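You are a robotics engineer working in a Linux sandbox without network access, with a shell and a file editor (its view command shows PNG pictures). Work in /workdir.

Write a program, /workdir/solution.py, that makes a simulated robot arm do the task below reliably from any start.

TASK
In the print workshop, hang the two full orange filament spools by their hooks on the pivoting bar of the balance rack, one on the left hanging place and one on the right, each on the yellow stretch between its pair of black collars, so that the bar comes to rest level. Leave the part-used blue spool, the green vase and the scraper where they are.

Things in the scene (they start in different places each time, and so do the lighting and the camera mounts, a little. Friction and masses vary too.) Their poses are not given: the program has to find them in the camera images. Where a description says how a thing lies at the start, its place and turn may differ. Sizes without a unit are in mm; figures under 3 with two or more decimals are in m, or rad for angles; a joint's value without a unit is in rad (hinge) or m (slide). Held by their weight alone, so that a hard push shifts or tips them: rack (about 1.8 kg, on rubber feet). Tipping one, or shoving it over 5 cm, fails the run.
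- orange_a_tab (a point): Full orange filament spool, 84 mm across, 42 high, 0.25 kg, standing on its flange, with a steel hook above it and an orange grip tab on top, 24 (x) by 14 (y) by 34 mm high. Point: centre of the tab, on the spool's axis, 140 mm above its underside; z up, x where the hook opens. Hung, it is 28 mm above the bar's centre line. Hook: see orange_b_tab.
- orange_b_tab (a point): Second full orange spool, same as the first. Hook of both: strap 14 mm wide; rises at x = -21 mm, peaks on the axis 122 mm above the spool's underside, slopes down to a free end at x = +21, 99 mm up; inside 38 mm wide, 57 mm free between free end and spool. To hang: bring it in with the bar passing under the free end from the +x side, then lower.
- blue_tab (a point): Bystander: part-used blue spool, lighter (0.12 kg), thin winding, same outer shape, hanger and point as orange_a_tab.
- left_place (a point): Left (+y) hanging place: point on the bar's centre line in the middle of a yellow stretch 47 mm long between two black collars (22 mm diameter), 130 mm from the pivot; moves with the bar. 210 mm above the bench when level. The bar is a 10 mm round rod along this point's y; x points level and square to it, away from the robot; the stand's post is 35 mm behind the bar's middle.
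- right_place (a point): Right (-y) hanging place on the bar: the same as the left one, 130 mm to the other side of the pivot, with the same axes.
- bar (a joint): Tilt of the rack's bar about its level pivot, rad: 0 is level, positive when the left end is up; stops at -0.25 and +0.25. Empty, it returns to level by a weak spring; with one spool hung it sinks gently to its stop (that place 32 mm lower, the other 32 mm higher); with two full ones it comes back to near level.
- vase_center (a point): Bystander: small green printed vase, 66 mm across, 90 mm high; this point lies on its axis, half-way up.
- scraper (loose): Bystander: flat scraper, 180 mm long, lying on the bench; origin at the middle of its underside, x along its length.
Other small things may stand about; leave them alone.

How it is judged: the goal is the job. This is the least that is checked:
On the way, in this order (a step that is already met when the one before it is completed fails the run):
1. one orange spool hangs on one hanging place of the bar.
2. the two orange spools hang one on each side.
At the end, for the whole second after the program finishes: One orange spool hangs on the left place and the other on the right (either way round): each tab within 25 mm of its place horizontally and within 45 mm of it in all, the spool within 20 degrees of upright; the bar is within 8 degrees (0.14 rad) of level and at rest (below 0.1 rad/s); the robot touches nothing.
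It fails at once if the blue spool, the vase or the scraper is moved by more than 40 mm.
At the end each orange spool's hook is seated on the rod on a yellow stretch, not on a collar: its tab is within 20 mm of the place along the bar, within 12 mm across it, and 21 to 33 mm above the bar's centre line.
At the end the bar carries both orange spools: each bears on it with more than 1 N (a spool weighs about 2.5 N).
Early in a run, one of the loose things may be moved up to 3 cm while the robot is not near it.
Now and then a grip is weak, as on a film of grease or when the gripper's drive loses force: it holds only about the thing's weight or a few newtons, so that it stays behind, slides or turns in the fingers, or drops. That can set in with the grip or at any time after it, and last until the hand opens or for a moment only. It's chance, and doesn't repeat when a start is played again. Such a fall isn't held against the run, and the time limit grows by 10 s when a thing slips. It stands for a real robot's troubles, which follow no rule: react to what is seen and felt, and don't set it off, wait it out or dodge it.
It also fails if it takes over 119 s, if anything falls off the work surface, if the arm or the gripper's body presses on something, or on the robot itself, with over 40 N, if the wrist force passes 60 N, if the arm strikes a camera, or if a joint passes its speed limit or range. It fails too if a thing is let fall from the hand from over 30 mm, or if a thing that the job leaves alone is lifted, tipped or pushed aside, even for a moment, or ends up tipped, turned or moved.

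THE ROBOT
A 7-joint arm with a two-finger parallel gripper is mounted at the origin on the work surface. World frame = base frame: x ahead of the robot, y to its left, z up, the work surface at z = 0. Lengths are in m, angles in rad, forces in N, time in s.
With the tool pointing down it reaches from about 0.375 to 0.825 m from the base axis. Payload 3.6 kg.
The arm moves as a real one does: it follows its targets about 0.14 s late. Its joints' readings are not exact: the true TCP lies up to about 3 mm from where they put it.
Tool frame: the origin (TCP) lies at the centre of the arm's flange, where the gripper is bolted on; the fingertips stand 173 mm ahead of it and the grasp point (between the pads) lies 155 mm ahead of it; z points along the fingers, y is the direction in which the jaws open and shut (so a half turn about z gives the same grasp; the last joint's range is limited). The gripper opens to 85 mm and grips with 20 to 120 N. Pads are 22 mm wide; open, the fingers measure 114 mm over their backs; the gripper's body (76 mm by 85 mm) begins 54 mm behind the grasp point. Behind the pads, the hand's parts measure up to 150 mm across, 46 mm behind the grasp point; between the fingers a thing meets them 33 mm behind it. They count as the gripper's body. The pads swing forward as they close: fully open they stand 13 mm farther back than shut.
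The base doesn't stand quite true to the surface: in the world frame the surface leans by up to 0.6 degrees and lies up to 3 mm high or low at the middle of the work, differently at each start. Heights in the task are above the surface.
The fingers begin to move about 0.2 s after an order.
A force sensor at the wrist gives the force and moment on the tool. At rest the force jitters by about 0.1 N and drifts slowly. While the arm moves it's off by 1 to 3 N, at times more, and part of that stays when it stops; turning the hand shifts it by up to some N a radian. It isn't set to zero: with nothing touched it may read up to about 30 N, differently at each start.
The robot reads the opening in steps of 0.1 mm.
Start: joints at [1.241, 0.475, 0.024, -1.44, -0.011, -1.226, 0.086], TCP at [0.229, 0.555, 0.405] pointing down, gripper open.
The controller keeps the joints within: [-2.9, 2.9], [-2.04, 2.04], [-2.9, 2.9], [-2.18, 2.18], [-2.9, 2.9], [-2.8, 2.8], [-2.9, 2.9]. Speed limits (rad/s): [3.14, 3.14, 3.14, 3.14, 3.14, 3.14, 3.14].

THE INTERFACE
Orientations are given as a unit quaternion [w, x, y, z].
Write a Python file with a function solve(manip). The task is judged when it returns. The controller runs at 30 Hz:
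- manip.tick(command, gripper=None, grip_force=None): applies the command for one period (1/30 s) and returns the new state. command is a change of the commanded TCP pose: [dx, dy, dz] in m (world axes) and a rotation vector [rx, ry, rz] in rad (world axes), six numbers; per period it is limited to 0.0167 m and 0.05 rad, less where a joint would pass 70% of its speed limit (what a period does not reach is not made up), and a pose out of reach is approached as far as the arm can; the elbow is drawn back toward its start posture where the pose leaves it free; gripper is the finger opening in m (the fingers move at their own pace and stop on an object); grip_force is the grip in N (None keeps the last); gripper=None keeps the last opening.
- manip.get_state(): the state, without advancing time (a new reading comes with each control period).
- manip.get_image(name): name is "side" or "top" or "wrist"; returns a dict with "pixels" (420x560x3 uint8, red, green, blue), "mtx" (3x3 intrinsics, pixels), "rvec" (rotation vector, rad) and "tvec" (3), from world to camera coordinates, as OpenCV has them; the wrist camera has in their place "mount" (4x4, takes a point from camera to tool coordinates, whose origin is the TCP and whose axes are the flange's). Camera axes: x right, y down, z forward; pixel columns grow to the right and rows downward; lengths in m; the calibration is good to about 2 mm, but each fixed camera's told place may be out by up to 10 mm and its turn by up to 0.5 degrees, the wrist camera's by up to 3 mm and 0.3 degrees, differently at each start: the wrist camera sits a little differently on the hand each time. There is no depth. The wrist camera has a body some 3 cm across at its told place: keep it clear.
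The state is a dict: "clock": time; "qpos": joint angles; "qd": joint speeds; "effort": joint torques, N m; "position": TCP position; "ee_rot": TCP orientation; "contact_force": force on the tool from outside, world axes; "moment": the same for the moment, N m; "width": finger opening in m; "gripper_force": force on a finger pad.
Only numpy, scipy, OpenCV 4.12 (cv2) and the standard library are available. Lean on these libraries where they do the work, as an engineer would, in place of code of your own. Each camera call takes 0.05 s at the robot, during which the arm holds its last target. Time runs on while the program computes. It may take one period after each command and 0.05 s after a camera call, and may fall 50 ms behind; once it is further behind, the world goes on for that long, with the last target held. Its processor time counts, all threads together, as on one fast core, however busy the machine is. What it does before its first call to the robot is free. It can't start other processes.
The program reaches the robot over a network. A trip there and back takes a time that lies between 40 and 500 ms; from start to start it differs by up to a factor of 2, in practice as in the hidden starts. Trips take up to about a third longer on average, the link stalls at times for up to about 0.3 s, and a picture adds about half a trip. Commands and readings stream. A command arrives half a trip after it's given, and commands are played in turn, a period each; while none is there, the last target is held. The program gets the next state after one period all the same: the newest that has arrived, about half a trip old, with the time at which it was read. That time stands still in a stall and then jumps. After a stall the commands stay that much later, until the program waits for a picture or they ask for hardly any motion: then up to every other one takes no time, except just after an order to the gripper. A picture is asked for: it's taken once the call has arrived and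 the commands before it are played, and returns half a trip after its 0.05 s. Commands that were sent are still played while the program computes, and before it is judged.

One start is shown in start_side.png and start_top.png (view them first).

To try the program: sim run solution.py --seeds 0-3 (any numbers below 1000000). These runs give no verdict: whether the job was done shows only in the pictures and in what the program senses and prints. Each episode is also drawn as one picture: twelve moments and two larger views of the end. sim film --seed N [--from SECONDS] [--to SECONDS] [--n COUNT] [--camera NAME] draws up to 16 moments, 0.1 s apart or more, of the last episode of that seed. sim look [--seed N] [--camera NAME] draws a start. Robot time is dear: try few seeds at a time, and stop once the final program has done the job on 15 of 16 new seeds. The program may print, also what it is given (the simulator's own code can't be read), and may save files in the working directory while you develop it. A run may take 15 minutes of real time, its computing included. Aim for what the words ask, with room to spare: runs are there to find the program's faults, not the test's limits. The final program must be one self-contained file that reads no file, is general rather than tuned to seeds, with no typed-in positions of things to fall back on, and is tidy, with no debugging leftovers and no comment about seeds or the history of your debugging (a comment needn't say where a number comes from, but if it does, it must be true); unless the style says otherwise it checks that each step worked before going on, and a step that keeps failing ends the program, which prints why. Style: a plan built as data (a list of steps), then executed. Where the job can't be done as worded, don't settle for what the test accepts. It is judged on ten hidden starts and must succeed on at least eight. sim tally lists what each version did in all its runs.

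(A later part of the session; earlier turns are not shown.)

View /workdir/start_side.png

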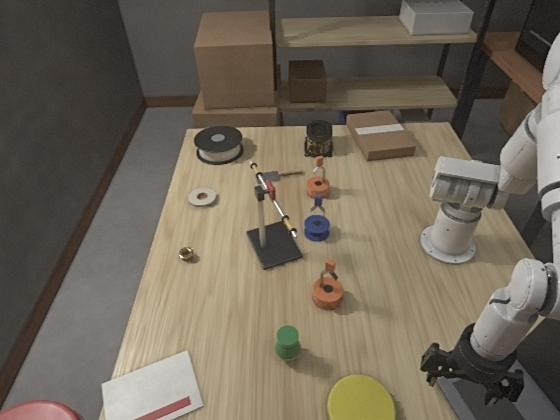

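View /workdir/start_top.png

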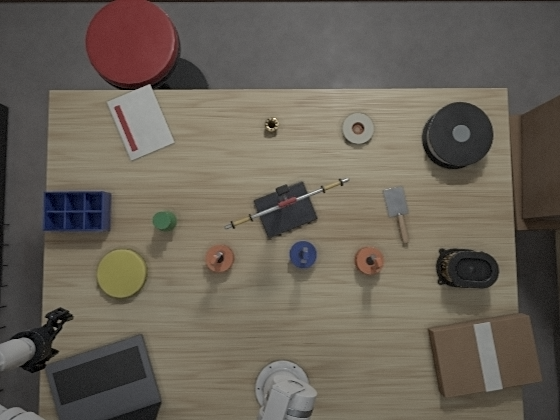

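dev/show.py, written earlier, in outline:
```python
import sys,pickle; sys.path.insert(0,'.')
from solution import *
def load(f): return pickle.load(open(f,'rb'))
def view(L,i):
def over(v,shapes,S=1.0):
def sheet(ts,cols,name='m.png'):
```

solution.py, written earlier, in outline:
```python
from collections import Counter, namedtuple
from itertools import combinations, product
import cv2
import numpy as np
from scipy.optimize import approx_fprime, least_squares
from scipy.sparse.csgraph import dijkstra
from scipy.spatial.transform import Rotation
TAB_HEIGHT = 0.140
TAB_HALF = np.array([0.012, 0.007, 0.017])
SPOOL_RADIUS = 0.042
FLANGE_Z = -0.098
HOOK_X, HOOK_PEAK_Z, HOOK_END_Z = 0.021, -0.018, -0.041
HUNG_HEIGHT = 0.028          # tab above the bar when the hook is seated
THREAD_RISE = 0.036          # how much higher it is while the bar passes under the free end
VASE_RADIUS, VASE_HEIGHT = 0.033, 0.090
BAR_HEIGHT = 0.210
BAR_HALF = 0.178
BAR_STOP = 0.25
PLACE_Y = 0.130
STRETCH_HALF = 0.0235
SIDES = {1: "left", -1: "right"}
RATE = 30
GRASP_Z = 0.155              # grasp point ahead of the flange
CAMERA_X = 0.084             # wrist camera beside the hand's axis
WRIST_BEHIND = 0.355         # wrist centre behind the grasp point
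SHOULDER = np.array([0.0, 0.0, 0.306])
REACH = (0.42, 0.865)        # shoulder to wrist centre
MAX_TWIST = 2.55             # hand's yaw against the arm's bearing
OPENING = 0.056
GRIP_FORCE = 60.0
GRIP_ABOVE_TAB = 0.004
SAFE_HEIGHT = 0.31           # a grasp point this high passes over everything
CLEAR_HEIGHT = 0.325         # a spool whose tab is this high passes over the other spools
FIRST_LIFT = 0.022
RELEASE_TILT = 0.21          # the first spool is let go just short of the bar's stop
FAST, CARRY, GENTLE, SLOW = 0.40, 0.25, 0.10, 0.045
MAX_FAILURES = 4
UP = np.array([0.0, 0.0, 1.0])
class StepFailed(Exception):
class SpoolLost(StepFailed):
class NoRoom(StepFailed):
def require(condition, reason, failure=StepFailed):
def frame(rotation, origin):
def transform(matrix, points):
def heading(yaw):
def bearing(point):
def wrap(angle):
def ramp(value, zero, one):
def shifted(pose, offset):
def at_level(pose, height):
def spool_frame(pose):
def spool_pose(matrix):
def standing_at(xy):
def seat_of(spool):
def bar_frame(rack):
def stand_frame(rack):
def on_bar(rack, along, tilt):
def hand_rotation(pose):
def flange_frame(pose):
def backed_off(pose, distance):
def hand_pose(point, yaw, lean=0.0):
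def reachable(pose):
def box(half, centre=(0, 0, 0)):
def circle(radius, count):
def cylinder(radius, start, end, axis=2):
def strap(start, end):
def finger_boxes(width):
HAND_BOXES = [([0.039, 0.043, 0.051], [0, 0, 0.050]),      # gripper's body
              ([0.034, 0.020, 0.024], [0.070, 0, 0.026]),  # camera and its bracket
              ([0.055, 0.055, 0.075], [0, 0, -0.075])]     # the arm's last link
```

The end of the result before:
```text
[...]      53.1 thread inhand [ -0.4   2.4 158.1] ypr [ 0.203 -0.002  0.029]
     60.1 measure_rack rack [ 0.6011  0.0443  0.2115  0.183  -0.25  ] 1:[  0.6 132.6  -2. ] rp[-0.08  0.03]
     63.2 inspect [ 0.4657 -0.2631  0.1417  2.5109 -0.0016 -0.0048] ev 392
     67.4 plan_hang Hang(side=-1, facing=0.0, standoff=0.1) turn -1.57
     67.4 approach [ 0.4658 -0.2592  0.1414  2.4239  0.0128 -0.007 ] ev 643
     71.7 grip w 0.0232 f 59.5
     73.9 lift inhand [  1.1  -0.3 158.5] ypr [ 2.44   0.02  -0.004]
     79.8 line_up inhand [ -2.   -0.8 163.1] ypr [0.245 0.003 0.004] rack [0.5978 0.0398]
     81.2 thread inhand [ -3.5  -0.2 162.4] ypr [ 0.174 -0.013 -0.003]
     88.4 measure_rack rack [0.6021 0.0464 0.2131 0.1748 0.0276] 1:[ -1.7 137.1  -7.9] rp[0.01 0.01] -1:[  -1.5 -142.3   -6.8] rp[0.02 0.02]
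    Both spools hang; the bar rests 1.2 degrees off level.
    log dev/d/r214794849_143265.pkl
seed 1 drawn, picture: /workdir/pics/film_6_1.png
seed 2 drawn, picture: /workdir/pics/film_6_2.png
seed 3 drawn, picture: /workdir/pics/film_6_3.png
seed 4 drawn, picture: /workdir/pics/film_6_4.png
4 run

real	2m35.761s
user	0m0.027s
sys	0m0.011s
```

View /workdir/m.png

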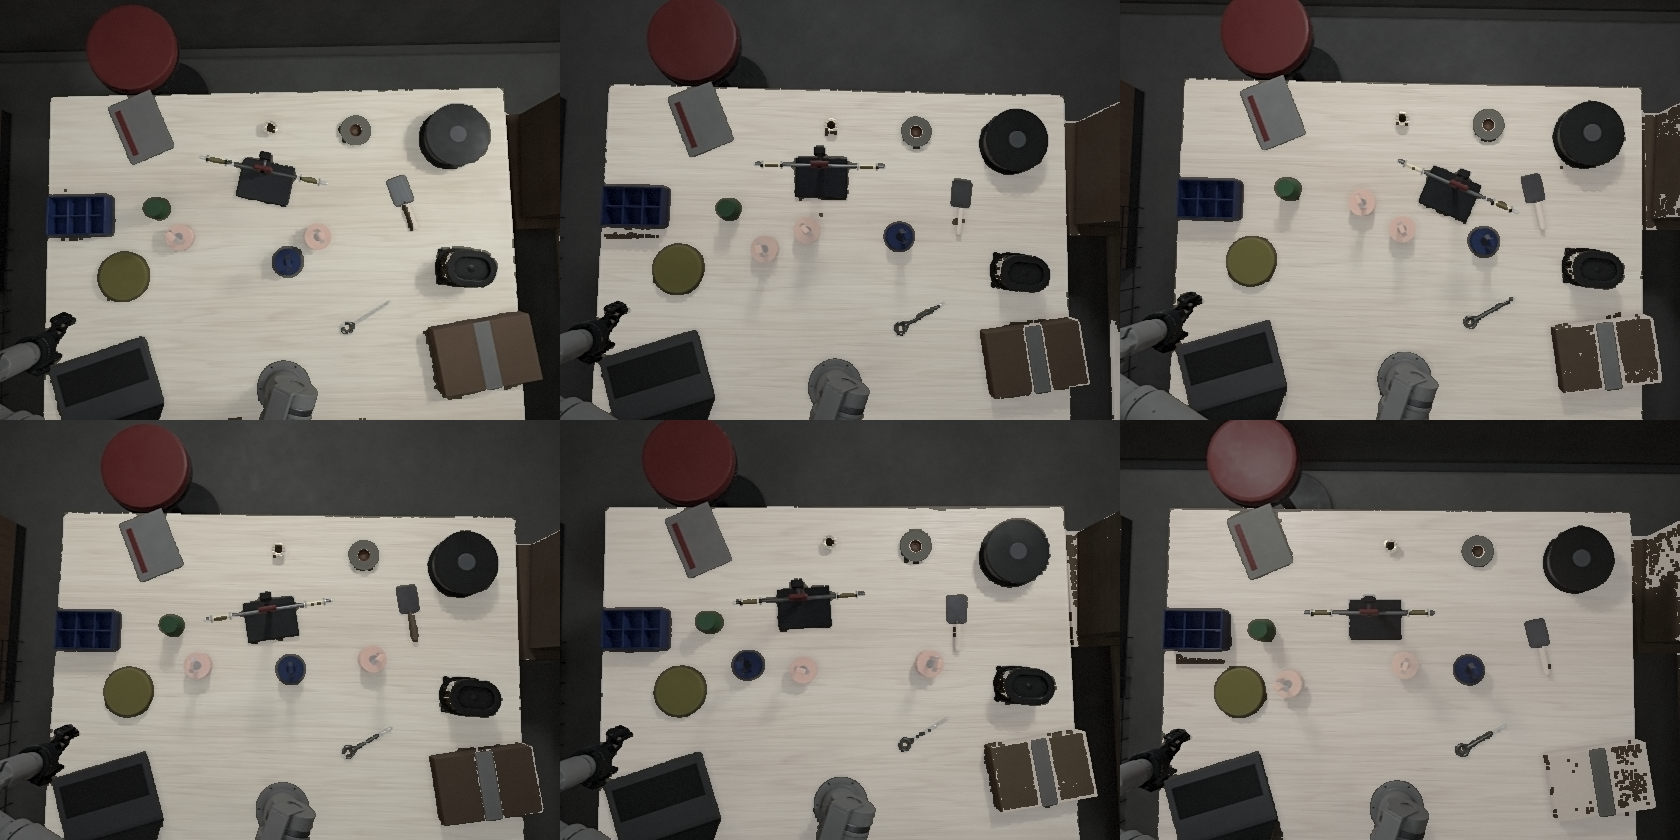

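```bash
cd /workdir; python3 - <<'E'
import sys; sys.path.insert(0,'dev')
from show import *
L=load('dev/d/r214794849_143265.pkl'); ts=[]
for i,(n,*_) in enumerate(L['views']):
    if n=='line_up':
        v=view(L,i); f=[f for f in L['fits'] if f[0]==i and f[1]=='yellow'][0]; print(i,f[2],f[3],f[4])
        if len(ts)<2: ts+= [over(v,draw_bar(f[3],v),1.5),cv2.resize(cv2.cvtColor((v.maps['yellow']*255).astype(np.uint8),8),None,fx=1.5,fy=1.5)]
rows=[np.hstack(ts)]
for fn in ('r214763642_13969','r214754460_21032'):
    L=load(f'dev/d/{fn}.pkl'); i=len(L['views'])-1; v=view(L,i)
    fs=[f for f in L['fits'] if f[0]==i and f[1]!='blue' and f[4]>.9]
    for f in fs: print(f[1],f[3],f[4],f[5])
    sh=[p for f in fs for p in MOD[f[1]].draw(f[3],v)]
    rows.append(over(v,sh,3)[380:860]); v.px=np.dstack([v.maps['orange']*255]*2+[v.maps['yellow']*255]).astype(np.uint8); rows.append(over(v,sh,3)[380:860])
sheet(rows[:4],1)
L=load('dev/d/r214827687_56179.pkl')
for n,s,p in L['states']:
    if 56.3<s['clock']<59.3 and round(s['clock']*30)%4==0: print(n,round(s['clock'],2),s['position'][2].round(4),np.round(s['contact_force'],1),s['width'],round(s['gripper_force'],1))
E
```

View /workdir/m.png

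```text
5 [0.6005 0.0467 0.2106 0.1752 0.0001] [0.6001 0.0459 0.2106 0.1752 0.0001] 0.49778518080711365
9 [0.5995 0.0497 0.2106 0.1752 0.0001] [0.5992 0.0486 0.2106 0.1752 0.0001] 0.489263117313385
13 [0.6003 0.0473 0.2106 0.1752 0.0001] [0.6    0.0471 0.2106 0.1752 0.0001] 0.5085693001747131
20 [ 0.5979  0.0394  0.2115  0.183  -0.25  ] [ 0.5978  0.0398  0.2115  0.183  -0.25  ] 0.786925196647644
orange [ 0.6628  0.2207  0.23    0.062  -0.0088  0.0084] 0.9718722105026245 9.260161291633338
orange [ 0.6589  0.2255  0.2213 -0.0151 -0.0246 -0.0142] 0.9213572144508362 36.781097838695075
orange [ 0.6643 -0.0643  0.2348 -0.029  -0.0023  0.0147] 0.9741594195365906 12.521315673906802
orange [ 0.6828  0.1872  0.2362 -0.1701  0.0087  0.0095] 0.9849005341529846 12.338363696233094
orange [ 0.681   0.1908  0.2307 -0.2489 -0.0022 -0.0047] 0.9257186055183411 44.50088866072315
orange [ 0.6178 -0.0993  0.2293 -0.2769  0.0127  0.0156] 0.9774105548858643 16.025658752520815
grip 56.4 0.3149 [ 5.1 -1.6  0.9] 0.056025 0.0
grip 56.54 0.3064 [ 4.5 -1.1  0.2] 0.056025 0.0
grip 56.67 0.3007 [ 4.8 -1.6  0.2] 0.056025 0.0
grip 56.81 0.2979 [ 5.  -1.9  0.2] 0.056025 0.0
grip 56.94 0.2973 [ 5.2 -1.7  0.3] 0.056025 0.0
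grip 57.08 0.297 [ 5.  -1.7  0.3] 0.050085 0.0
grip 57.21 0.2968 [ 4.8 -1.4  0.5] 0.03024 0.0
grip 57.34 0.2969 [ 3.7 -1.4  8.5] 0.023085 60.4
grip 57.48 0.2968 [ 5.8 -1.6  2.1] 0.023355 44.5
grip 57.61 0.2962 [ 5.5 -1.6  1.1] 0.023895 7.5
grip 57.74 0.296 [ 5.6 -1.3  1.1] 0.02403 7.4
lift 57.88 0.2958 [ 5.6 -1.6  1.1] 0.02403 7.4
lift 58.01 0.2961 [ 5.7 -1.5 -0.4] 0.02403 6.3
lift 58.14 0.2967 [ 5.1 -1.4  0.1] 0.02403 4.8
lift 58.27 0.2987 [ 5.4 -1.2 -0.6] 0.023895 8.4
lift 58.41 0.3037 [ 4.8 -1.5 -0.8] 0.023895 6.3
lift 58.53 0.3106 [ 4.6 -1.8 -0.6] 0.02376 7.4
lift 58.67 0.3164 [ 4.6 -1.9 -0.5] 0.02376 7.4
```

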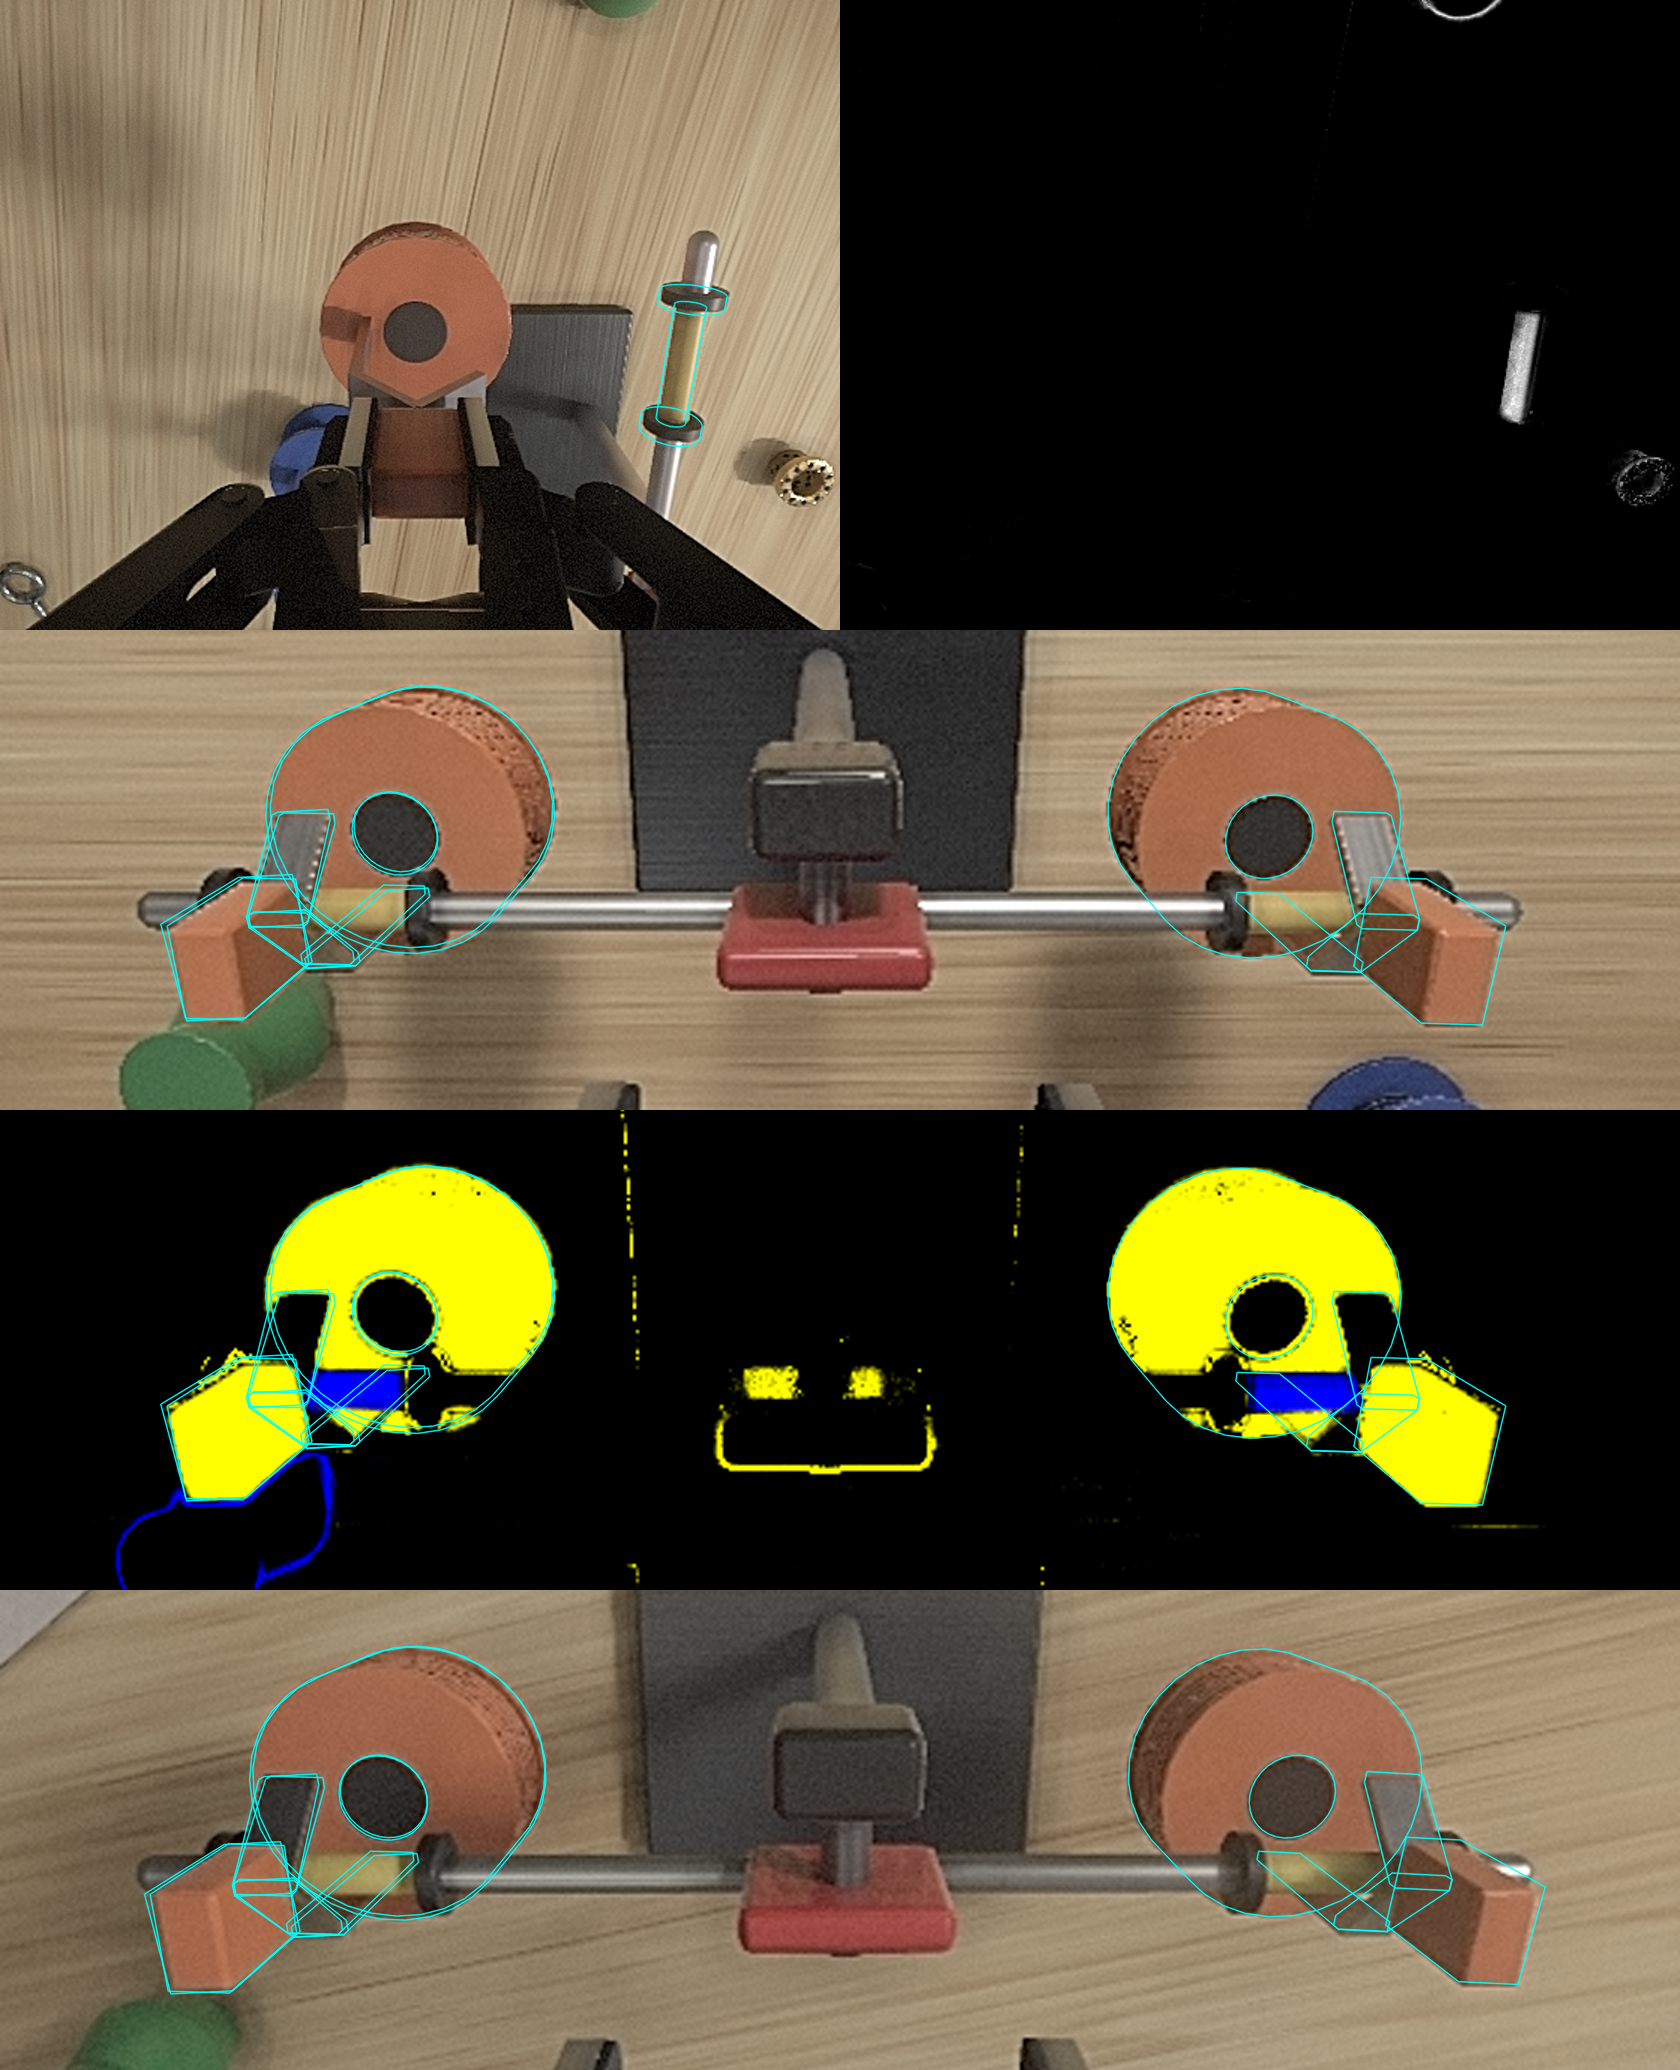

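```bash
cd /workdir; cat > dev/cal.py <<'E'
import sys,glob; sys.path.insert(0,'dev')
from show import *
import solution as S
Ls=[load(f) for f in sorted(glob.glob('dev/d/r2*.pkl'))]
for L in Ls:
    out=[]
    for f in L['fits']:
        if f[1]=='yellow' and len(out)<3:
            v=view(L,f[0]); w=(np.zeros(2,int),v.size); m=v.render(draw_bar(f[3],v),w)*v.unhidden(w,f[7])>.99
            r,g,b=cv2.split(v.log_colour); a=r-g; c=g-b; be=(a+c>.15)&(a<.28)&(g>np.log(70)); a=a-np.median(a[be]); c=c-np.median(c[be])
            out.append(f"a{np.percentile(a[m],[20,50,80]).round(2)} b{np.percentile(c[m],[20,50,80]).round(2)} noise{np.percentile((c-a)[be&(abs(a)<.1)],[90,97]).round(3)}")
    print(*out,sep=' | ')
cases=[]
for L in Ls:
    for f in L['fits']:
        n=L['views'][f[0]][0]
        if f[1]=='orange' and f[8][-1]<1.5 and f[4]>.95 and n in('approach','lift','line_up','thread','measure_rack'): cases.append((n,view(L,f[0]),f))
cases=cases[::2]; print(len(cases))
for rf,rw,ts,hub,rs in [(.042,.042,0,.014,.6),(.042,.040,0,.014,.6),(.042,.038,0,.014,.6),(.042,.040,.0004,.014,.6),(.0417,.040,.0004,.0135,.6),(.0417,.040,.0004,.0135,.85)]:
    S.SPOOL_SHAPE[:]=[(cylinder(rf,-.14,-.137),1.),(cylinder(rw,-.137,-.1),1.),(cylinder(rf,-.101,-.098),1.),(cylinder(hub,-.098,-.098),0.),(RISER,rs),*HEAD_SHAPE[:2],(box(TAB_HALF-ts),1.)]
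    res={}
    for n,v,f in cases:
        g=fit(v,ORANGE_SPOOL,f[3],[.01,.01,.02,.2,.1,.1],f[7],(1.2,)); res.setdefault(n,[]).append((g.cost,1000*(g.pose[2]-f[3][2])))
    print(rf,rw,ts,hub,rs,{k:np.mean(x,0).round(1).tolist() for k,x in res.items()})
E
python3 dev/cal.py
```

```text
a[-0.05 -0.05 -0.03] b[0.16 0.22 0.25] noise[0.012 0.02 ] | a[-0.04 -0.03  0.01] b[0.16 0.22 0.3 ] noise[0.013 0.02 ] | a[-0.05 -0.04 -0.02] b[0.19 0.22 0.25] noise[0.012 0.02 ]
a[-0.04 -0.04 -0.02] b[0.17 0.2  0.23] noise[0.012 0.021] | a[-0.04 -0.03 -0.  ] b[0.15 0.18 0.2 ] noise[0.013 0.02 ] | a[-0.04 -0.03 -0.02] b[0.19 0.22 0.25] noise[0.011 0.017]
a[-0.    0.    0.01] b[0.18 0.21 0.23] noise[0.011 0.031] | a[-0.    0.01  0.04] b[0.19 0.22 0.28] noise[0.012 0.035] | a[-0.01 -0.    0.01] b[0.18 0.21 0.23] noise[0.013 0.384]
a[0.   0.01 0.02] b[0.16 0.19 0.22] noise[0.013 0.022] | a[-0.    0.02  0.05] b[0.07 0.17 0.2 ] noise[0.013 0.021] | a[-0.    0.02  0.05] b[0.06 0.17 0.2 ] noise[0.013 0.021]
a[-0.    0.01  0.01] b[0.13 0.19 0.21] noise[0.013 0.021] | a[0.01 0.02 0.07] b[0.18 0.22 0.25] noise[0.012 0.02 ] | a[0.01 0.02 0.04] b[0.19 0.22 0.24] noise[0.012 0.021]
36
0.042 0.042 0 0.014 0.6 {'approach': [35.2, -0.2], 'line_up': [60.3, 0.1], 'measure_rack': [11.5, 0.1], 'lift': [44.3, 0.0], 'thread': [28.7, 0.0]}
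0.042 0.04 0 0.014 0.6 {'approach': [35.4, -0.2], 'line_up': [60.4, 0.1], 'measure_rack': [11.5, 0.1], 'lift': [44.4, 0.0], 'thread': [28.9, 0.1]}
0.042 0.038 0 0.014 0.6 {'approach': [35.4, -0.2], 'line_up': [60.4, 0.1], 'measure_rack': [11.5, 0.1], 'lift': [44.4, 0.0], 'thread': [28.9, 0.1]}
0.042 0.04 0.0004 0.014 0.6 {'approach': [34.7, 0.4], 'line_up': [56.9, 0.1], 'measure_rack': [10.1, 1.5], 'lift': [42.6, 0.3], 'thread': [26.1, 0.5]}
0.0417 0.04 0.0004 0.0135 0.6 {'approach': [32.9, 1.5], 'line_up': [54.1, 0.7], 'measure_rack': [8.3, 2.1], 'lift': [40.9, 1.4], 'thread': [25.5, 1.4]}
0.0417 0.04 0.0004 0.0135 0.85 {'approach': [30.8, 1.3], 'line_up': [49.3, 1.0], 'measure_rack': [8.2, 2.1], 'lift': [36.6, 1.5], 'thread': [21.9, 1.5]}
```

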